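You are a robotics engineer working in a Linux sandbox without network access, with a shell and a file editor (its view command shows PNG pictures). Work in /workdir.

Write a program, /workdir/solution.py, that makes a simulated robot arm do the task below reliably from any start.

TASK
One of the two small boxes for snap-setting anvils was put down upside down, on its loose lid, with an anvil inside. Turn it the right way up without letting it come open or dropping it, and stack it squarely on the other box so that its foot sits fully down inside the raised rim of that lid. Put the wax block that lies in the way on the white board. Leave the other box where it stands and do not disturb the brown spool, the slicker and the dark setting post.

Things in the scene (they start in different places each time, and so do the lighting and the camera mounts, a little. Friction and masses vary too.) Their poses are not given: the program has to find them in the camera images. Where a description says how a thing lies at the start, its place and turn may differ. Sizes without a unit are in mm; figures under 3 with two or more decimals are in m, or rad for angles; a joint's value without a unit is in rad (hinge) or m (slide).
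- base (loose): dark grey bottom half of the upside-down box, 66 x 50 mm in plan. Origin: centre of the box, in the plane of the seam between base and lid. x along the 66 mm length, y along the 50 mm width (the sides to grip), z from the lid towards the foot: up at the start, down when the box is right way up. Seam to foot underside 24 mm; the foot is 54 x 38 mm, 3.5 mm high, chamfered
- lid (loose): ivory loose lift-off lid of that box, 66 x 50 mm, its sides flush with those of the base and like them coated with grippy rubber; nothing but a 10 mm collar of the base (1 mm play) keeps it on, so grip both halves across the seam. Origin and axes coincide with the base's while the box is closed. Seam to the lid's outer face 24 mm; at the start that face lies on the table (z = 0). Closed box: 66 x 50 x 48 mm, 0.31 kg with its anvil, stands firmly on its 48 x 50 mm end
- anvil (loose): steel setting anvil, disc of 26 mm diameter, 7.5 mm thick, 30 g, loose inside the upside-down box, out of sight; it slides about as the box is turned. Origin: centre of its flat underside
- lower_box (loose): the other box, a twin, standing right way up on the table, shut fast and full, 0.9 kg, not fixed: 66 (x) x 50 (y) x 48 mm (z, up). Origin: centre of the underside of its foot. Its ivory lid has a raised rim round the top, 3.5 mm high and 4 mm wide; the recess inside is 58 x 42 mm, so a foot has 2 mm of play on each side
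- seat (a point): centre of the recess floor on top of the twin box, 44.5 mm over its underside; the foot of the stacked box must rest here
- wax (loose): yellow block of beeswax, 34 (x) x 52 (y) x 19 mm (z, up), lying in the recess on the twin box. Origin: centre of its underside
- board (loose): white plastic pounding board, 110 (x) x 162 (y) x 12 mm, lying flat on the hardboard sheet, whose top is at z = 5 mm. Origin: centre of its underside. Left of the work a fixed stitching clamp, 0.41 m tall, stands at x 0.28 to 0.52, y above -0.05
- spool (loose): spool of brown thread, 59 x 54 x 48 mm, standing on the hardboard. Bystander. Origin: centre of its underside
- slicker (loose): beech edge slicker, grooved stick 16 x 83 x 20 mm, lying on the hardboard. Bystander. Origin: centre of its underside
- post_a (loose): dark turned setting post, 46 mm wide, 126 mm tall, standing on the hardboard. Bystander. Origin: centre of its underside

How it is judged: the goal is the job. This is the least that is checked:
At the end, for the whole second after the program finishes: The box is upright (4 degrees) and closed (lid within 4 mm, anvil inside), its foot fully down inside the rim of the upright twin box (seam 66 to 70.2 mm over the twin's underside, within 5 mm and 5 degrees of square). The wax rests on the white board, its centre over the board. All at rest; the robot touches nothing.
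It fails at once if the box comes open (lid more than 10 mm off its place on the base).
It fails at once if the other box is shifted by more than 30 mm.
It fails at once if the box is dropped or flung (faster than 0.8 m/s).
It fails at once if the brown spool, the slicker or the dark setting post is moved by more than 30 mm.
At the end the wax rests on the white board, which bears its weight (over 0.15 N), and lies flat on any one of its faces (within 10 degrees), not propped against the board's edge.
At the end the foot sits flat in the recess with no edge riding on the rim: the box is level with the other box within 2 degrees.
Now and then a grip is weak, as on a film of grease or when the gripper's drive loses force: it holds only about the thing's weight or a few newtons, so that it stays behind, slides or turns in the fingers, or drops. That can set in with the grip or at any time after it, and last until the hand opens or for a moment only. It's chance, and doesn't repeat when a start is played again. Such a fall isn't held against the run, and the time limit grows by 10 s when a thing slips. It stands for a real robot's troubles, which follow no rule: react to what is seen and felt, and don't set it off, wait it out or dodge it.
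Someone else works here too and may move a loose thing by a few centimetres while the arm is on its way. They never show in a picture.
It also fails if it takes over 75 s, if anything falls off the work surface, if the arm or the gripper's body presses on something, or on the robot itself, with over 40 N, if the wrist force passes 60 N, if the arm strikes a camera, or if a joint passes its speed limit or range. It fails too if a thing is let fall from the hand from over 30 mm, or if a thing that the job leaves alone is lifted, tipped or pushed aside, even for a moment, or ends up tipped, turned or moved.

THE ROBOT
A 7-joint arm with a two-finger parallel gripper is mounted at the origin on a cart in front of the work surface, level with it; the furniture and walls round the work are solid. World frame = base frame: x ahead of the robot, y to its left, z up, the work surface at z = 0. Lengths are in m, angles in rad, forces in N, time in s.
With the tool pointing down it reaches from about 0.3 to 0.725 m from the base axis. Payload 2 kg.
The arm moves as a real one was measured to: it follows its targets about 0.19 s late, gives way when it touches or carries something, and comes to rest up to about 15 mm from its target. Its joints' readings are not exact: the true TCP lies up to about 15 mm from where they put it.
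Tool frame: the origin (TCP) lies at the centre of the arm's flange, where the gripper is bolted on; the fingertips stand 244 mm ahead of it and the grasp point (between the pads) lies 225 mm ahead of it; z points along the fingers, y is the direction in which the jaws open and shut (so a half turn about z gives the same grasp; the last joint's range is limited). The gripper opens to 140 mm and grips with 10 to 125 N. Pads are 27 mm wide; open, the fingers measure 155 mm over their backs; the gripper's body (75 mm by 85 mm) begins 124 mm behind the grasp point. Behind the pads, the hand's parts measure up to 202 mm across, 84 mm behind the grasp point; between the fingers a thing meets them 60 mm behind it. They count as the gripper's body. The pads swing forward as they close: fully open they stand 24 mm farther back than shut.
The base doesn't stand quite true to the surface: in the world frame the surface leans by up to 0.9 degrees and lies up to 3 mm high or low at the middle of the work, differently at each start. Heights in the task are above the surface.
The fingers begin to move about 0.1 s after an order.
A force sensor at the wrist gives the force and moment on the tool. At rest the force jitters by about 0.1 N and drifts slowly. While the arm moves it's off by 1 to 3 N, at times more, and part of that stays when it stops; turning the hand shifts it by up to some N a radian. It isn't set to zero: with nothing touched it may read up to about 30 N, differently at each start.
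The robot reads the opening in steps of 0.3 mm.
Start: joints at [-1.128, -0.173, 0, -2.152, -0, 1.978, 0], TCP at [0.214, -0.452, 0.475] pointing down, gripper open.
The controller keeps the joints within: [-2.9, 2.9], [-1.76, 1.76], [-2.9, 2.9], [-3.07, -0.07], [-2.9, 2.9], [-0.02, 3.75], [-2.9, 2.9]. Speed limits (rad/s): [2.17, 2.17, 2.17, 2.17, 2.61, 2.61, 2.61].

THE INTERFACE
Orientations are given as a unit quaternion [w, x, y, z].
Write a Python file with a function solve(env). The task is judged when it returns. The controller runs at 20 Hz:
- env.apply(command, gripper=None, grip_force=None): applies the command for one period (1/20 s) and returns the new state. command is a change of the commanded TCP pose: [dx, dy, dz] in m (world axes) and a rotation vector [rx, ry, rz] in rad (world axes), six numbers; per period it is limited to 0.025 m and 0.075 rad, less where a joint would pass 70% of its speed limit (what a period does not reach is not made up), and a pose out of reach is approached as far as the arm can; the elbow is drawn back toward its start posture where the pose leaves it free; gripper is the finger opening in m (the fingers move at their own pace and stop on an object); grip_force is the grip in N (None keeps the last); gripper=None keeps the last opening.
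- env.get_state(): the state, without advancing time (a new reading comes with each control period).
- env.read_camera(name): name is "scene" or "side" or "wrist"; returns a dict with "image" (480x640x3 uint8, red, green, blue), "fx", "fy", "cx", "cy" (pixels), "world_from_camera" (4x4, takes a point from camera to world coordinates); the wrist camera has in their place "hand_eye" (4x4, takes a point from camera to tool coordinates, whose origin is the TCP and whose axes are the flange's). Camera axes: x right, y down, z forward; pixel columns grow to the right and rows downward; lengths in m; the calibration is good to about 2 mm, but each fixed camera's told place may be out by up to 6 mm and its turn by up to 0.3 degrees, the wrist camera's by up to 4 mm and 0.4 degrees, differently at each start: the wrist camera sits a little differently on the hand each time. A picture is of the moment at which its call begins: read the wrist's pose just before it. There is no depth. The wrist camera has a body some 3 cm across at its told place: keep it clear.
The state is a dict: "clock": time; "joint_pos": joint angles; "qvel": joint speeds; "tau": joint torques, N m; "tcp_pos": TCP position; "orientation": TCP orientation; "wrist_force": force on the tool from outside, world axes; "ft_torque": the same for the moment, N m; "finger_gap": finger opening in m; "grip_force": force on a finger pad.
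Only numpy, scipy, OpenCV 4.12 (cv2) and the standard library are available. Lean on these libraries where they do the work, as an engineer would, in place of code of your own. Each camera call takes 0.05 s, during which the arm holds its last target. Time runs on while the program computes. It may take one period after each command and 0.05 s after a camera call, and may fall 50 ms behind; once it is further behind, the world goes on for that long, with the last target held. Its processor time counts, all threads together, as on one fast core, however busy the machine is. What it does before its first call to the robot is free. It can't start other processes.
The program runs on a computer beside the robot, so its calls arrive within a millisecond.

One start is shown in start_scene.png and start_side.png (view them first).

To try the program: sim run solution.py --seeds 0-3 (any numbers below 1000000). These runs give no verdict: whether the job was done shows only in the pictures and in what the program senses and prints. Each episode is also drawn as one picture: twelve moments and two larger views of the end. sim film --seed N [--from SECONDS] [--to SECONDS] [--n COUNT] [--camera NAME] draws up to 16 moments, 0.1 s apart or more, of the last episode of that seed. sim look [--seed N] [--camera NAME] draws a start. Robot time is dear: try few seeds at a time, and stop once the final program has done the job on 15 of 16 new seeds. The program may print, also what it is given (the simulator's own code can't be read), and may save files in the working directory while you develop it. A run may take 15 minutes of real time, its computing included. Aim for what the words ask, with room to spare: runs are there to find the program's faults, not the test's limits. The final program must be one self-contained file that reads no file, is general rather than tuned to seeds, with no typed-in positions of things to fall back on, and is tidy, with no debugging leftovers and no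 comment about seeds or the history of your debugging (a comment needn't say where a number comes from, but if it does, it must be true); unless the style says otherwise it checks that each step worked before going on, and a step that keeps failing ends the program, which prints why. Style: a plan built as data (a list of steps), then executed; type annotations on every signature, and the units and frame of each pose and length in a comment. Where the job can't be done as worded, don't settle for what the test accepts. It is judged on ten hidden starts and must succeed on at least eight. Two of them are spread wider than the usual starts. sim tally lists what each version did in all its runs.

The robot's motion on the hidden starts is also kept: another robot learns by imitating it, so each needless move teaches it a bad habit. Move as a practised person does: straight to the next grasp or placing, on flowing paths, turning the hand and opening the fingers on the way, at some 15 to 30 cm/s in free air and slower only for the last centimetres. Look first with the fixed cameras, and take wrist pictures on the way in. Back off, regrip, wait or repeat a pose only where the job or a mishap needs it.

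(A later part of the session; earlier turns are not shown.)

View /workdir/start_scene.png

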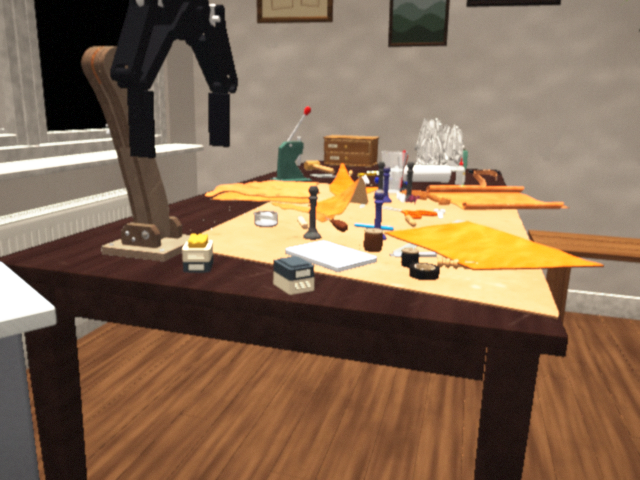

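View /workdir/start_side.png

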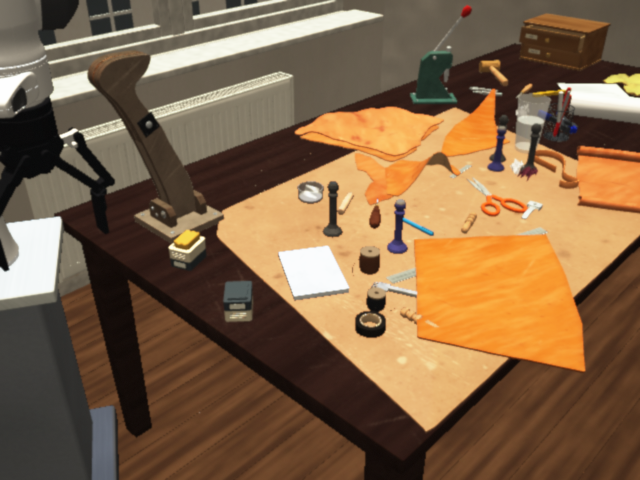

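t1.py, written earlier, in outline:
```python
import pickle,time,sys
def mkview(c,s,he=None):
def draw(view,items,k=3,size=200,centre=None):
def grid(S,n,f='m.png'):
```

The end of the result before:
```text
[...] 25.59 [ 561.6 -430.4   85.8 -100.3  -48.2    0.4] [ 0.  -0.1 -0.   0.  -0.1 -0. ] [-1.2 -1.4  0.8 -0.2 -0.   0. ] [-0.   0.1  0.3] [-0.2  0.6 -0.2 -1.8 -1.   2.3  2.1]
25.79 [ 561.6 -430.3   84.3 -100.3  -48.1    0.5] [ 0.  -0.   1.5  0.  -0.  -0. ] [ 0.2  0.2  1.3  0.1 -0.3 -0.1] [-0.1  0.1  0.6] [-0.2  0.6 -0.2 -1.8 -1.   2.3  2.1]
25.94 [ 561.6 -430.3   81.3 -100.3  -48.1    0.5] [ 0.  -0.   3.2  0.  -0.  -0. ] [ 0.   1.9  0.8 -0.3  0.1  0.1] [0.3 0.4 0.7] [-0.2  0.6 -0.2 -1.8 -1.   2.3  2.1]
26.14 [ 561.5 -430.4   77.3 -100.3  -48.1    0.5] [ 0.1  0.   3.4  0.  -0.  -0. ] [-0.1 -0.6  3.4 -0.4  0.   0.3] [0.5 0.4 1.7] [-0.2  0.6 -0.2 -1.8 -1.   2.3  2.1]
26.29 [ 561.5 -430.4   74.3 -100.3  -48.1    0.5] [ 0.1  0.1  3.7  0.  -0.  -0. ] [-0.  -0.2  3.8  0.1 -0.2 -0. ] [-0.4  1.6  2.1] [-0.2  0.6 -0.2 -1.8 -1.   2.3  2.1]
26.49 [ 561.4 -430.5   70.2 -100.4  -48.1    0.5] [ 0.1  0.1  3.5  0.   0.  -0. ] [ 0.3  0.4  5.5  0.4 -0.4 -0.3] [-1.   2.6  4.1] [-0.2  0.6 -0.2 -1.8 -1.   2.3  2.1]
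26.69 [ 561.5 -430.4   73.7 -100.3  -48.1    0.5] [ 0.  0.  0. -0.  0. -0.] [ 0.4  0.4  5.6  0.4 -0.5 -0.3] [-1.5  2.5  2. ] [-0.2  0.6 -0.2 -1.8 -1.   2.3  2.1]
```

```bash
cd /workdir && cat id2.py; python3 - <<'EOF'
from t1 import *
X=[]
for n in (3,4,5,6,7,8):
    L=pickle.load(open(f'd/run{n}.pkl','rb'));T=L['tick'];t=np.array([k['t'] for k in T]);q=np.array([k['q'] for k in T])
    J=jacobians(arm_frames(q));N=np.linalg.svd(J)[2][:,-1];N*=np.sign(N[:,:1])
    pull=np.einsum('ij,ij->i',N,POSTURE-q);v=np.einsum('ij,ij->i',N[:-8],(q[8:]-q[:-8])/(t[8:]-t[:-8])[:,None])
    ref=np.array([k['ref'] for k in T]);still=np.array([np.abs(ref[max(i-10,0):i+8,3:]-ref[i,3:]).max()<.03 for i in range(len(v))])
    for i in np.flatnonzero(still)[::12]: print(n,'%.1f'%t[i],N[i+4],'pull %.3f v %.4f ratio %.3f'%(pull[i+4],v[i],v[i]/pull[i+4]))
EOF
```

```text
from t1 import *
from scipy.optimize import least_squares
np.set_printoptions(precision=3)
def joint_steps(F,t,d):
    J=jacobians(F);return d+(damped_inverse(J)@(t[...,None]-J@d[...,None]))[...,0]
GP=make_pose([0,0,.225])
def jac(q):
    F=arm_frames(q[None])[0];ax=F[:,:3,2];return F[-1],np.c_[np.cross(ax,F[-1,:3,3]-F[:,:3,3]),ax].T,F
MASS=[3,2,2.5,2.5,2.5,1.6,2.0]
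class Fake:
    def __init__(s,p,load=0):
        s.p=p;s.q=POSTURE.astype(float).copy();s.v=np.zeros(7);s.qc=s.q.copy();s.cmd=jac(s.q)[0];s.h=[s.q.copy()]*6;s.t=0;s.load=load;s.gap=.07
    def get_state(s):
        T=jac(s.q)[0];return dict(clock=s.t,tcp_pos=T[:3,3],orientation=Rotation.from_matrix(T[:3,:3]).as_quat(scalar_first=True),finger_gap=s.gap,joint_pos=s.q.copy(),wrist_force=np.zeros(3))
    def apply(s,c,gripper=None,grip_force=None):
        s.cmd=stepped(s.cmd,np.array(c))
        for k in (.04,0):
            F=arm_frames(s.qc[None]);s.qc=s.qc+joint_steps(F,difference(F[0,-1],s.cmd)[None],(k*(POSTURE-s.qc)*[0,1,1,1,1,1,0])[None])[0]
        return s.tick()
    def tick(s):
        s.h=s.h[1:]+[s.qc.copy()];p=s.p;T,J,F=jac(s.q)
        K=np.diag([40,30,50,25,35,25,10.])*p[0]+J.T@np.diag([p[1]*500]*3+[15*p[2]]*3)@J
        D=np.diag([4,6,5,5,3,2,1.])*p[3]+J.T@np.diag([37*p[4]]*3+[2*p[5]]*3)@J
        M=np.eye(7)*.1*p[6]
        for i in range(2,7):
            Ji=np.cross(F[:i+1,:3,2],F[i,:3,3]-F[:i+1,:3,3]).T;M[:i+1,:i+1]+=MASS[i]*p[7]*Ji.T@Ji
        ext=J.T@np.r_[0,0,-s.load,np.cross(.225*T[:3,2],[0,0,-s.load])]
        dt=.0125;f=np.abs(p[9:16]);A=M+dt*D+dt*dt*K
        for k in range(4):
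            x=4+(k+1)/4-p[8]*20;i=min(int(x),4);qc=s.h[i]+(x-i)*(s.h[i+1]-s.h[i])
            b=M@s.v+dt*(K@(qc-s.q)+ext);v=s.v
            for _ in range(3): v=np.linalg.solve(A+np.diag(dt*f/(np.abs(v)+.001+ (.02 if _==0 else 0))),b)
            s.v=v;s.q=s.q+dt*v
        s.t+=.05;return s.get_state()
if __name__=='__main__':
    log,pics=pickle.load(open('d/p1.pkl','rb'))
    def res(p):
        e=Fake(p);e.t=log[0]['clock']-.05;R=[]
        for s in log:
            while s['clock']-e.t>.07:e.tick()
            e.apply(difference(e.cmd,make_pose(s['cp'],s['cR'])));R.append(difference(jac(e.q)[0]@GP,jac(s['joint_pos'])[0]@GP)*[1,1,1,.2,.2,.2])
        return np.array(R).ravel()*1e3
    p0=np.array([1,1,1,1,1,1,1,1,.07,1,1,1,1,.8,.6,.35]);print(res(p0).reshape(-1,6).std(0))
    r=least_squares(lambda p:np.r_[res(p),3*(p-p0)],p0,diff_step=.02,max_nfev=14,bounds=(.01,5),x_scale=p0);print(r.x,res(r.x).reshape(-1,6).std(0));np.save('d/plant.npy',r.x)
3 3.3 [ 0.7  -0.   -0.7   0.01  0.12 -0.04 -0.08] pull -0.484 v -0.0084 ratio 0.017
3 4.0 [ 0.7  -0.   -0.7   0.01  0.13 -0.04 -0.09] pull -0.501 v -0.0014 ratio 0.003
3 6.4 [ 0.6  -0.04 -0.65  0.02  0.38 -0.08 -0.24] pull -0.816 v 0.0180 ratio -0.022
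3 9.3 [ 0.55  0.09 -0.64 -0.04  0.42  0.23 -0.2 ] pull -0.702 v 0.0147 ratio -0.021
3 10.0 [ 0.55  0.09 -0.64 -0.04  0.42  0.23 -0.2 ] pull -0.702 v 0.0037 ratio -0.005
3 10.6 [ 0.55  0.09 -0.64 -0.04  0.42  0.23 -0.2 ] pull -0.718 v 0.0204 ratio -0.028
3 14.2 [ 0.56 -0.05 -0.68  0.04  0.38 -0.19 -0.19] pull -0.592 v -0.0462 ratio 0.078
3 14.9 [ 0.56 -0.06 -0.67  0.04  0.39 -0.2  -0.2 ] pull -0.566 v -0.0346 ratio 0.061
3 18.2 [ 0.57  0.04 -0.68 -0.03  0.38  0.14 -0.21] pull -0.655 v 0.0168 ratio -0.026
3 21.7 [ 0.65  0.01 -0.69  0.03  0.21 -0.2  -0.11] pull -0.596 v -0.1029 ratio 0.173
3 22.4 [ 0.65 -0.01 -0.69  0.03  0.23 -0.21 -0.12] pull -0.541 v -0.1243 ratio 0.230
3 23.1 [ 0.64 -0.02 -0.69  0.03  0.23 -0.21 -0.13] pull -0.493 v -0.0735 ratio 0.149
4 2.6 [ 0.39 -0.03 -0.71  0.01  0.54 -0.05 -0.21] pull 0.086 v -0.0117 ratio -0.136
4 3.3 [ 0.4  -0.03 -0.7   0.01  0.54 -0.05 -0.22] pull 0.096 v -0.0037 ratio -0.039
4 4.0 [ 0.4  -0.03 -0.7   0.01  0.55 -0.05 -0.22] pull 0.098 v -0.0024 ratio -0.024
4 7.2 [ 0.52 -0.08 -0.66  0.01  0.46 -0.03 -0.26] pull 0.029 v 0.0419 ratio 1.443
4 7.9 [ 0.52 -0.06 -0.67  0.01  0.45 -0.04 -0.25] pull -0.036 v 0.0768 ratio -2.148
4 11.5 [ 0.62 -0.03 -0.67  0.03  0.3  -0.24 -0.16] pull -0.082 v -0.0785 ratio 0.963
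4 12.2 [ 0.62 -0.04 -0.66  0.04  0.3  -0.24 -0.16] pull -0.018 v -0.0971 ratio 5.427
4 15.6 [ 0.62 -0.01 -0.69 -0.03  0.3   0.13 -0.18] pull 0.135 v 0.0783 ratio 0.580
4 18.8 [ 0.62 -0.04 -0.68  0.03  0.29 -0.16 -0.17] pull 0.090 v -0.0164 ratio -0.183
4 19.4 [ 0.63 -0.04 -0.68  0.03  0.29 -0.16 -0.17] pull 0.103 v -0.0204 ratio -0.198
4 20.1 [ 0.62 -0.05 -0.68  0.03  0.3  -0.17 -0.17] pull 0.121 v -0.0245 ratio -0.202
4 20.8 [ 0.62 -0.05 -0.68  0.03  0.3  -0.16 -0.18] pull 0.133 v -0.0045 ratio -0.034
4 21.4 [ 0.62 -0.05 -0.68  0.03  0.29 -0.16 -0.17] pull 0.137 v -0.0014 ratio -0.010
4 25.1 [ 0.59  0.04 -0.68 -0.03  0.34  0.23 -0.14] pull -0.068 v 0.0528 ratio -0.778
4 25.8 [ 0.58  0.05 -0.68 -0.03  0.35  0.23 -0.14] pull -0.094 v 0.0722 ratio -0.769
4 26.5 [ 0.58  0.06 -0.67 -0.04  0.36  0.24 -0.15] pull -0.123 v 0.0430 ratio -0.350
4 27.2 [ 0.59  0.06 -0.69 -0.03  0.32  0.21 -0.14] pull -0.219 v 0.0502 ratio -0.229
5 2.7 [ 0.63 -0.02 -0.68  0.02  0.31 -0.07 -0.2 ] pull 0.161 v 0.0031 ratio 0.019
5 3.4 [ 0.63 -0.02 -0.67  0.02  0.33 -0.08 -0.21] pull 0.168 v -0.0013 ratio -0.007
5 6.2 [ 0.64 -0.05 -0.66  0.02  0.32 -0.08 -0.21] pull 0.038 v 0.0401 ratio 1.054
5 9.0 [ 0.68 -0.   -0.69  0.01  0.15 -0.2  -0.04] pull -0.223 v -0.0827 ratio 0.371
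5 9.7 [ 0.67 -0.01 -0.69  0.01  0.16 -0.21 -0.04] pull -0.175 v -0.0736 ratio 0.420
5 10.3 [ 0.67 -0.02 -0.69  0.01  0.16 -0.21 -0.05] pull -0.139 v -0.0663 ratio 0.478
5 15.6 [ 0.7   0.   -0.71  0.    0.04 -0.04 -0.02] pull -0.412 v 0.0040 ratio -0.010
5 16.3 [ 0.7   0.   -0.71  0.    0.04 -0.04 -0.02] pull -0.414 v -0.0004 ratio 0.001
5 19.3 [ 0.53  0.04 -0.7  -0.01  0.4   0.05 -0.24] pull -0.611 v -0.0095 ratio 0.016
5 19.9 [ 0.53  0.04 -0.7  -0.01  0.4   0.05 -0.24] pull -0.604 v -0.0092 ratio 0.015
5 23.5 [ 0.61  0.   -0.69  0.03  0.27 -0.25 -0.1 ] pull -0.590 v -0.1222 ratio 0.207
5 24.2 [ 0.61 -0.02 -0.69  0.03  0.28 -0.24 -0.11] pull -0.500 v -0.1244 ratio 0.249
5 24.9 [ 0.61 -0.03 -0.69  0.03  0.29 -0.25 -0.12] pull -0.433 v -0.1037 ratio 0.240
5 25.6 [ 0.61 -0.05 -0.68  0.03  0.3  -0.25 -0.12] pull -0.384 v -0.0951 ratio 0.248
5 26.3 [ 0.6  -0.06 -0.68  0.03  0.31 -0.25 -0.13] pull -0.354 v -0.0678 ratio 0.191
5 27.1 [ 0.6  -0.07 -0.67  0.03  0.32 -0.25 -0.14] pull -0.334 v -0.0534 ratio 0.160
6 2.6 [ 0.58 -0.03 -0.67  0.02  0.39 -0.08 -0.23] pull 0.172 v -0.0245 ratio -0.143
6 3.3 [ 0.58 -0.03 -0.67  0.02  0.4  -0.08 -0.24] pull 0.179 v -0.0004 ratio -0.002
6 4.0 [ 0.6  -0.03 -0.69  0.02  0.35 -0.07 -0.21] pull 0.156 v -0.0109 ratio -0.070
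6 5.8 [ 0.54 -0.05 -0.62  0.01  0.49 -0.04 -0.29] pull 0.295 v 0.0021 ratio 0.007
6 6.5 [ 0.53 -0.05 -0.61  0.01  0.5  -0.04 -0.3 ] pull 0.305 v 0.0024 ratio 0.008
6 9.6 [ 0.68  0.   -0.69  0.02  0.16 -0.15 -0.1 ] pull -0.140 v -0.0680 ratio 0.487
6 10.3 [ 0.67 -0.01 -0.68  0.03  0.2  -0.18 -0.12] pull -0.118 v -0.0683 ratio 0.580
6 11.0 [ 0.67 -0.02 -0.68  0.03  0.2  -0.18 -0.12] pull -0.081 v -0.0374 ratio 0.462
6 11.6 [ 0.67 -0.02 -0.68  0.02  0.19 -0.17 -0.11] pull -0.036 v -0.0276 ratio 0.766
6 16.2 [ 0.7  -0.01 -0.71  0.01  0.07 -0.07 -0.04] pull -0.272 v 0.0075 ratio -0.027
6 19.2 [ 0.48  0.05 -0.71 -0.01  0.45  0.03 -0.24] pull -0.528 v -0.0058 ratio 0.011
6 19.9 [ 0.47  0.05 -0.71 -0.01  0.45  0.03 -0.24] pull -0.509 v -0.0209 ratio 0.041
6 20.6 [ 0.46  0.04 -0.72 -0.01  0.45  0.04 -0.24] pull -0.477 v -0.0183 ratio 0.038
6 23.0 [ 0.45  0.03 -0.72 -0.01  0.47  0.05 -0.24] pull -0.406 v -0.0020 ratio 0.005
6 23.7 [ 0.45  0.03 -0.72 -0.01  0.47  0.05 -0.24] pull -0.406 v 0.0010 ratio -0.002
6 24.3 [ 0.45  0.03 -0.72 -0.01  0.47  0.05 -0.24] pull -0.406 v 0.0012 ratio -0.003
6 24.9 [ 0.44  0.03 -0.72 -0.01  0.47  0.05 -0.24] pull -0.401 v 0.0051 ratio -0.013
7 2.6 [ 0.55 -0.02 -0.67 -0.    0.43  0.01 -0.25] pull 0.298 v 0.0123 ratio 0.041
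7 3.3 [ 0.55 -0.02 -0.66 -0.    0.44  0.01 -0.25] pull 0.287 v 0.0240 ratio 0.084
7 4.0 [ 0.57 -0.01 -0.68 -0.    0.39  0.01 -0.23] pull 0.211 v 0.0589 ratio 0.279
7 6.0 [ 0.54 -0.03 -0.63  0.    0.47 -0.01 -0.28] pull 0.270 v 0.0235 ratio 0.087
7 9.1 [ 0.66 -0.02 -0.69  0.01  0.18 -0.24 -0.04] pull -0.114 v -0.0537 ratio 0.469
7 9.8 [ 0.66 -0.03 -0.69  0.01  0.19 -0.24 -0.04] pull -0.076 v -0.0431 ratio 0.564
7 10.4 [ 0.66 -0.03 -0.69  0.01  0.19 -0.24 -0.04] pull -0.046 v -0.0628 ratio 1.362
7 16.1 [ 0.67 -0.04 -0.69  0.02  0.19 -0.12 -0.11] pull -0.129 v 0.0435 ratio -0.338
7 19.2 [ 0.52  0.03 -0.7  -0.02  0.43  0.09 -0.23] pull -0.481 v 0.0101 ratio -0.021
7 19.8 [ 0.52  0.03 -0.7  -0.02  0.43  0.09 -0.23] pull -0.488 v 0.0107 ratio -0.022
7 20.5 [ 0.51  0.04 -0.7  -0.02  0.43  0.09 -0.23] pull -0.513 v 0.0348 ratio -0.068
7 24.1 [ 0.5  -0.07 -0.67  0.04  0.44 -0.24 -0.18] pull -0.571 v -0.0900 ratio 0.158
7 24.8 [ 0.5  -0.08 -0.67  0.04  0.45 -0.24 -0.18] pull -0.520 v -0.0770 ratio 0.148
7 25.5 [ 0.5  -0.09 -0.66  0.04  0.46 -0.24 -0.19] pull -0.483 v -0.0577 ratio 0.120
7 26.2 [ 0.49 -0.1  -0.66  0.04  0.47 -0.24 -0.2 ] pull -0.463 v -0.0213 ratio 0.046
7 26.9 [ 0.49 -0.11 -0.67  0.04  0.46 -0.23 -0.2 ] pull -0.423 v -0.0495 ratio 0.117
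8 2.8 [ 0.68 -0.02 -0.68  0.02  0.18 -0.16 -0.11] pull -0.010 v -0.0464 ratio 4.761
8 3.5 [ 0.67 -0.03 -0.68  0.03  0.2  -0.18 -0.12] pull -0.002 v -0.0110 ratio 4.618
8 4.2 [ 0.67 -0.03 -0.68  0.03  0.2  -0.18 -0.12] pull 0.010 v -0.0267 ratio -2.773
8 8.8 [ 0.7  -0.01 -0.71  0.01  0.07 -0.06 -0.03] pull -0.234 v 0.0241 ratio -0.103
8 9.5 [ 0.7  -0.01 -0.71  0.01  0.07 -0.07 -0.03] pull -0.232 v 0.0408 ratio -0.175
8 10.1 [ 0.7  -0.01 -0.71  0.01  0.07 -0.07 -0.03] pull -0.260 v 0.0389 ratio -0.149
8 11.1 [ 0.7  -0.01 -0.71  0.    0.04 -0.07 -0.  ] pull -0.212 v 0.0459 ratio -0.216
8 11.7 [ 0.7  -0.01 -0.71  0.    0.04 -0.06 -0.  ] pull -0.243 v 0.0367 ratio -0.151
8 13.3 [ 0.7  -0.   -0.71 -0.    0.02 -0.07  0.02] pull -0.234 v 0.0061 ratio -0.026
8 14.0 [ 0.7  -0.   -0.71 -0.    0.02 -0.07  0.02] pull -0.234 v 0.0088 ratio -0.038
8 15.3 [ 0.7  -0.   -0.71  0.    0.04 -0.07 -0.  ] pull -0.316 v 0.0113 ratio -0.036
8 16.9 [ 0.7  -0.   -0.71  0.    0.05 -0.07 -0.02] pull -0.376 v 0.0019 ratio -0.005
8 17.5 [ 0.7  -0.   -0.71  0.    0.06 -0.07 -0.02] pull -0.377 v -0.0001 ratio 0.000
8 18.2 [ 0.7  -0.   -0.71  0.    0.05 -0.07 -0.01] pull -0.360 v 0.0043 ratio -0.012
8 18.8 [ 0.7  -0.   -0.71  0.    0.05 -0.06 -0.01] pull -0.365 v -0.0020 ratio 0.006
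8 20.4 [ 0.7  -0.   -0.71 -0.    0.02 -0.07  0.02] pull -0.272 v 0.0006 ratio -0.002
8 21.6 [ 0.7  -0.   -0.71 -0.    0.03 -0.07  0.01] pull -0.332 v 0.0011 ratio -0.003
8 22.3 [ 0.7  -0.   -0.71  0.    0.04 -0.07 -0.  ] pull -0.357 v 0.0049 ratio -0.014
8 23.2 [ 0.7   0.   -0.71  0.    0.05 -0.06 -0.02] pull -0.406 v -0.0113 ratio 0.028
8 24.3 [ 0.7   0.   -0.71  0.01  0.06 -0.07 -0.02] pull -0.420 v 0.0020 ratio -0.005
```

```bash
cd /workdir && cat > ct.py <<'EOF'
from id2 import *
import t1
np.set_printoptions(precision=1,suppress=True,linewidth=200);U=np.r_[[1e3]*3,[1/DEG]*3]
p=np.load('d/plant.npy')
def run(n,pp=p,show=None):
    L=pickle.load(open(f'd/run{n}.pkl','rb'));T=L['tick'];e=Fake(pp);e.t=T[0]['t']-.05;a=Arm(e);E=[]
    for k in T:
        while k['t']-e.t>.07: a._advance(e.tick())
        e.load=a.load=3. if k['gf']>50 else 0
        a.follow(k['ref']);E.append(np.r_[k['t'],(a.hand-hand_of(a.expected,a.reference[3]))*U,(k['hand']-k['exp'])*U,np.linalg.norm((k['ref']-k['exp'])[3:])/DEG,e.q[0],k['q'][0]])
    return np.array(E)
def score(pp=p):
    out=[]
    for n,a,b in ((3,21.7,22.6),(4,24.5,26.2),(5,23.4,26.2),(7,23.5,26.0),(5,8.9,9.7),(6,9.6,10.5),(7,9,9.7),(4,15,15.8),(6,15.4,16),(5,18.8,19.5),(7,19,19.7)):
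        E=C.setdefault(n,None) if n in C else C.setdefault(n,run(n,pp));m=(E[:,0]>a)&(E[:,0]<b);out.append([np.sqrt((E[m,1:4]**2).sum(1).mean()),np.sqrt((E[m,7:10]**2).sum(1).mean())])
    allE=np.vstack(list(C.values()));C.clear();return np.array(out).T,np.sqrt((allE[:,1:4]**2).sum(1).mean())
C={}
if __name__=='__main__':
    print(score())
    E=run(5);print(E[(E[:,0]>22.5)&(E[:,0]<26)][::3])
EOF
python3 ct.py
```

```text
(array([[2.8, 2. , 3.3, 2.8, 2.7, 2.8, 2. , 4.3, 2.1, 4.3, 4.4],
       [2.7, 2.7, 5.5, 4.1, 3.4, 3. , 2.8, 5.1, 3.2, 4.9, 4.9]]), np.float64(3.56531613577959))
[[22.5 -4.3 -0.2 -1.2  0.   0.6 -0.3 -5.5  3.5  2.4 -1.   0.9  0.6 14.9 -0.7 -0.7]
 [22.7 -3.4  4.7 -0.6 -0.5  0.9  0.7 -6.7 10.7  2.2 -1.5  1.3  2.2 16.  -0.8 -0.7]
 [22.9 -4.1  1.8  1.4 -0.4  0.6  0.8 -6.   9.6  4.8 -1.9  0.9  2.9 12.  -0.9 -0.9]
 [23.  -2.6  4.2  5.7 -0.5  1.1  0.8 -3.4 11.4 10.4 -2.1  1.4  3.1  6.  -1.  -0.9]
 [23.2 -6.6 -4.2 -7.1 -0.6  0.1  0.7 -7.6  0.7 -4.3 -3.   0.4  3.4  1.1 -1.1 -1. ]
 [23.4 -3.5 -2.9 -9.  -0.6 -0.3  0.6 -5.8 -1.  -7.2 -2.9  0.   2.8  0.2 -1.1 -1.1]
 [23.6  6.4  0.3  2.8  0.5 -0.2 -0.6  5.3  5.7  5.2 -0.9 -0.3  1.4  0.1 -1.1 -1.1]
 [23.7  3.8  0.3  4.8  0.4  0.1 -0.4  5.5  5.8  6.2 -0.9 -0.2  1.1  0.1 -1.1 -1.1]
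 [23.9 -3.4 -0.7  2.  -0.3 -0.1  0.3 -2.   1.2  3.9 -2.2 -0.2  1.8  0.1 -1.2 -1.1]
 [24.1 -0.4 -0.9  1.2 -0.2 -0.3 -0.1 -5.6  3.   1.7 -1.3  0.3  1.7  0.  -1.2 -1.1]
 [24.3  3.8  1.8  0.4  0.6 -0.1 -0.5  1.9  5.7  2.5 -0.3  0.2  0.8  0.  -1.2 -1.1]
 [24.4  0.7  1.1  0.3  0.2  0.1  0.   2.4  5.1  3.5 -0.5 -0.1  0.7  0.  -1.2 -1.2]
 [24.6 -1.4 -1.8  2.3 -0.3 -0.3  0.1 -2.2  0.5  3.5 -1.2 -0.4  0.9  0.  -1.2 -1.2]
 [24.8  0.9 -1.2  1.9  0.  -0.3 -0.3 -4.8  1.9  0.6 -0.2  0.3  0.6  0.  -1.2 -1.2]
 [25.   1.6  1.4 -0.8  0.6  0.2 -0.4  1.8  4.8  0.5  0.6  0.3 -0.   0.  -1.2 -1.2]
 [25.1  0.5  0.3  0.5 -0.1 -0.   0.1  1.7  3.8  1.8  0.3 -0.1 -0.   0.  -1.3 -1.2]
 [25.3 -0.9 -1.6  2.2 -0.4 -0.4  0.1 -2.5 -1.1  2.3 -0.4 -0.3  0.1  0.  -1.3 -1.2]
 [25.5 -1.2  0.   0.3  0.3  0.1 -0.1 -4.1  1.1  0.5 -0.1  0.3  0.4  0.  -1.3 -1.2]
 [25.7  1.5  1.4 -0.6  0.4  0.1 -0.2  2.   3.9 -0.2 -0.6  0.4  1.   0.  -1.3 -1.2]
 [25.8  1.4  0.2  1.  -0.2 -0.3  0.   2.1  3.   1.2 -0.8  0.   0.9  0.  -1.3 -1.2]]
```

```bash
cd /workdir && nproc && cat > ct2.py <<'EOF'
import os;os.environ['OMP_NUM_THREADS']=os.environ['OPENBLAS_NUM_THREADS']='1'
from id2 import *
from multiprocessing import Pool
np.set_printoptions(precision=2,suppress=True,linewidth=200);U=np.r_[[1e3]*3,[1/DEG]*3]
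p=np.load('d/plant.npy')
G0=dict(ki=1.2,calm=.015,we=.2,sl=.0007,slm=.6,fr=.77,kp=.5,lead=.115,ns=1.,nd=1.,nf=.25,acc=0.,af=.38,kd=0.,sp=.25)
class A2(Arm):
    def __init__(s,env,G): s.G=G;s.swivel=np.zeros(7);s.sp=np.zeros(7);s.le=np.zeros(6);Arm.__init__(s,env)
    def _trim(s,jacobian,inverse,stride):
        G=s.G
        error, lag = difference(s.tool, s.expected), difference(s.expected, s.aimed)
        calm = 1 / (1 + (np.linalg.norm(lag * [1, 1, 1, 0.3, 0.3, 0.3]) / G['calm']) ** 2)
        s.sag = np.clip(s.sag + G['ki'] * calm * PERIOD * error, -SAG_LIMIT, SAG_LIMIT)
        qv=s.env.v;s.swivel+=G['nf']*(qv-inverse@(jacobian@qv)-s.swivel)
        wish, speed = inverse @ (stride + G['we'] * error)+G['ns']*s.swivel*PERIOD, inverse @ lag / G['sp']
        s.sliding += (np.sign(wish) - s.sliding) * np.minimum(np.abs(wish) / G['sl'], G['slm'])
        stiffness = np.diag(JOINT_STIFFNESS) + jacobian.T * FLANGE_STIFFNESS @ jacobian
        damping = np.diag(JOINT_DAMPING) + jacobian.T * FLANGE_DAMPING @ jacobian
        bearing = s.load * np.r_[UP, np.cross(GRASP_REACH * s.tool[:3, 2], UP)]
        torque = G['fr'] * JOINT_FRICTION * s.sliding + damping @ (speed+G['nd']*s.swivel) + jacobian.T @ bearing
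        s.extra = s.sag + G['kp'] * error + jacobian @ (np.linalg.solve(stiffness, torque) - G['lead'] * speed)+G['acc']*(stride/PERIOD-lag/G['sp'])*[1,1,1,G['af'],G['af'],G['af']]+G['kd']*(error-s.le);s.le=error
LOG={n:pickle.load(open(f'd/run{n}.pkl','rb'))['tick'] for n in (3,4,5,7)}
def run(n,G,pp):
    T=LOG[n];e=Fake(pp);e.t=T[0]['t']-.05;a=A2(e,G);E=[]
    for k in T:
        while k['t']-e.t>.07: a._advance(e.tick())
        e.load=a.load=3. if k['gf']>50 else 0
        a.follow(k['ref']);d=(a.hand-hand_of(a.expected,a.reference[3]))*U
        E.append([np.linalg.norm(d[:3]*[1,1,.6]),np.linalg.norm(d[3:]),np.linalg.norm(difference(a.expected,a.aimed)*[1,1,1,.3,.3,.3])])
    E=np.array(E);w=1/(1+(E[:,2]/.012)**2)+.05
    return np.sqrt((w*(E[:,0]**2+E[:,1]**2)).sum()/w.sum())
rng=np.random.default_rng(0);PL=[p*np.r_[np.exp(rng.normal(0,.08,9)),f*np.exp(rng.normal(0,.2,7))] for f in (1,1.25,1.25,.85)]
def ev(G): return [run(n,G,pp) for n,pp in zip(LOG,PL)]
if __name__=='__main__':
    with Pool(os.cpu_count()) as P:
        t=time.time();print(np.array(P.map(ev,[dict(G0,ns=0,nd=0),G0])),time.time()-t)
        keys=list(G0);sc=np.array([max(abs(G0[k]),0) for k in keys]);sc[keys.index('acc')]=.06;sc[keys.index('kd')]=1.5;x=np.array([G0[k] for k in keys]);sg=.25*sc
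        for it in range(14):
            X=x+sg*rng.normal(size=(24,len(x)));X[0]=x;X[:,:11]=np.maximum(X[:,:11],.1*sc[:11]);X[:,keys.index('sp')]=.25
            R=np.array(P.map(ev,[dict(zip(keys,v)) for v in X])).mean(1);o=np.argsort(R)[:6]
            sg=.75*sg+.25*np.sqrt(((X[o]-x)**2).mean(0));x=X[o].mean(0);print(it,R[0],R[o[0]],{k:round(float(v),4) for k,v in zip(keys,x)},flush=True)
EOF
timeout 3000 python3 ct2.py
```

```text
4
[[2.2  2.59 3.37 2.87]
 [1.9  2.52 3.19 2.5 ]] 5.779728889465332
0 2.526930162478288 2.2452197661293676 {'ki': 1.3733, 'calm': 0.0135, 'we': 0.1939, 'sl': 0.0006, 'slm': 0.6077, 'fr': 0.81, 'kp': 0.5254, 'lead': 0.1136, 'ns': 0.9598, 'nd': 1.0365, 'nf': 0.2216, 'acc': 0.0114, 'af': 0.3798, 'kd': 0.1432, 'sp': 0.25}
1 2.338386505283161 2.1278858696910476 {'ki': 1.3449, 'calm': 0.0123, 'we': 0.1869, 'sl': 0.0007, 'slm': 0.7074, 'fr': 0.8802, 'kp': 0.573, 'lead': 0.1191, 'ns': 0.961, 'nd': 0.8686, 'nf': 0.2165, 'acc': 0.0179, 'af': 0.4303, 'kd': 0.3721, 'sp': 0.25}
2 2.1501753218707567 1.9371346870374224 {'ki': 1.1919, 'calm': 0.0138, 'we': 0.1991, 'sl': 0.0008, 'slm': 0.751, 'fr': 0.9018, 'kp': 0.6562, 'lead': 0.1266, 'ns': 1.017, 'nd': 0.9389, 'nf': 0.2507, 'acc': 0.0292, 'af': 0.4078, 'kd': 0.5581, 'sp': 0.25}
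3 1.9868998148537897 1.925533025337043 {'ki': 1.2244, 'calm': 0.0125, 'we': 0.1986, 'sl': 0.0009, 'slm': 0.6982, 'fr': 0.9225, 'kp': 0.6018, 'lead': 0.1281, 'ns': 1.0392, 'nd': 1.0889, 'nf': 0.2826, 'acc': 0.0429, 'af': 0.4462, 'kd': 0.6191, 'sp': 0.25}
4 1.91197466031343 1.8720883925462828 {'ki': 1.157, 'calm': 0.0135, 'we': 0.1873, 'sl': 0.0009, 'slm': 0.6087, 'fr': 0.87, 'kp': 0.6771, 'lead': 0.124, 'ns': 1.0652, 'nd': 1.0028, 'nf': 0.2606, 'acc': 0.0541, 'af': 0.4451, 'kd': 0.6726, 'sp': 0.25}
5 1.8474201922219116 1.8016654211480243 {'ki': 1.0915, 'calm': 0.0119, 'we': 0.1925, 'sl': 0.0009, 'slm': 0.6343, 'fr': 0.8653, 'kp': 0.7318, 'lead': 0.129, 'ns': 1.0001, 'nd': 0.8261, 'nf': 0.2483, 'acc': 0.0701, 'af': 0.4757, 'kd': 0.6955, 'sp': 0.25}
6 1.7968191226780124 1.7968191226780124 {'ki': 1.1922, 'calm': 0.0147, 'we': 0.1773, 'sl': 0.0009, 'slm': 0.596, 'fr': 0.8751, 'kp': 0.7534, 'lead': 0.1321, 'ns': 1.009, 'nd': 0.8915, 'nf': 0.2359, 'acc': 0.0752, 'af': 0.4492, 'kd': 0.7719, 'sp': 0.25}
7 1.7819312527255882 1.7819312527255882 {'ki': 1.2269, 'calm': 0.0137, 'we': 0.1699, 'sl': 0.0009, 'slm': 0.5144, 'fr': 0.8736, 'kp': 0.7462, 'lead': 0.1307, 'ns': 1.118, 'nd': 0.8572, 'nf': 0.2218, 'acc': 0.0753, 'af': 0.4543, 'kd': 0.8393, 'sp': 0.25}
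8 1.7881877708755862 1.7716658081747743 {'ki': 1.2251, 'calm': 0.0131, 'we': 0.1742, 'sl': 0.0009, 'slm': 0.5009, 'fr': 0.9174, 'kp': 0.7648, 'lead': 0.1329, 'ns': 1.1909, 'nd': 0.8381, 'nf': 0.2288, 'acc': 0.0762, 'af': 0.4344, 'kd': 0.8769, 'sp': 0.25}
9 1.7685201113900828 1.7631598592845976 {'ki': 1.2037, 'calm': 0.0121, 'we': 0.1891, 'sl': 0.0009, 'slm': 0.4607, 'fr': 0.9181, 'kp': 0.7921, 'lead': 0.1351, 'ns': 1.2126, 'nd': 0.8516, 'nf': 0.2277, 'acc': 0.0713, 'af': 0.4396, 'kd': 0.9352, 'sp': 0.25}
10 1.749993965030745 1.742440470239016 {'ki': 1.346, 'calm': 0.0134, 'we': 0.1991, 'sl': 0.0009, 'slm': 0.4472, 'fr': 0.9027, 'kp': 0.8055, 'lead': 0.1355, 'ns': 1.1656, 'nd': 0.8401, 'nf': 0.2557, 'acc': 0.0677, 'af': 0.4224, 'kd': 1.0005, 'sp': 0.25}
11 1.7479248879103895 1.7479248879103895 {'ki': 1.4272, 'calm': 0.016, 'we': 0.2105, 'sl': 0.0008, 'slm': 0.5266, 'fr': 0.8972, 'kp': 0.7894, 'lead': 0.1358, 'ns': 1.0938, 'nd': 0.9898, 'nf': 0.2605, 'acc': 0.0705, 'af': 0.4376, 'kd': 0.9387, 'sp': 0.25}
12 1.7447390697168355 1.7361044740528961 {'ki': 1.2496, 'calm': 0.0157, 'we': 0.2049, 'sl': 0.0008, 'slm': 0.433, 'fr': 0.9136, 'kp': 0.7921, 'lead': 0.1376, 'ns': 1.1279, 'nd': 1.024, 'nf': 0.2576, 'acc': 0.0716, 'af': 0.4025, 'kd': 0.8929, 'sp': 0.25}
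13 1.7336206991062306 1.7280547050379629 {'ki': 1.2148, 'calm': 0.0144, 'we': 0.2192, 'sl': 0.0008, 'slm': 0.4147, 'fr': 0.934, 'kp': 0.8147, 'lead': 0.1373, 'ns': 1.1813, 'nd': 1.0514, 'nf': 0.2699, 'acc': 0.0718, 'af': 0.4001, 'kd': 0.8526, 'sp': 0.25}
```

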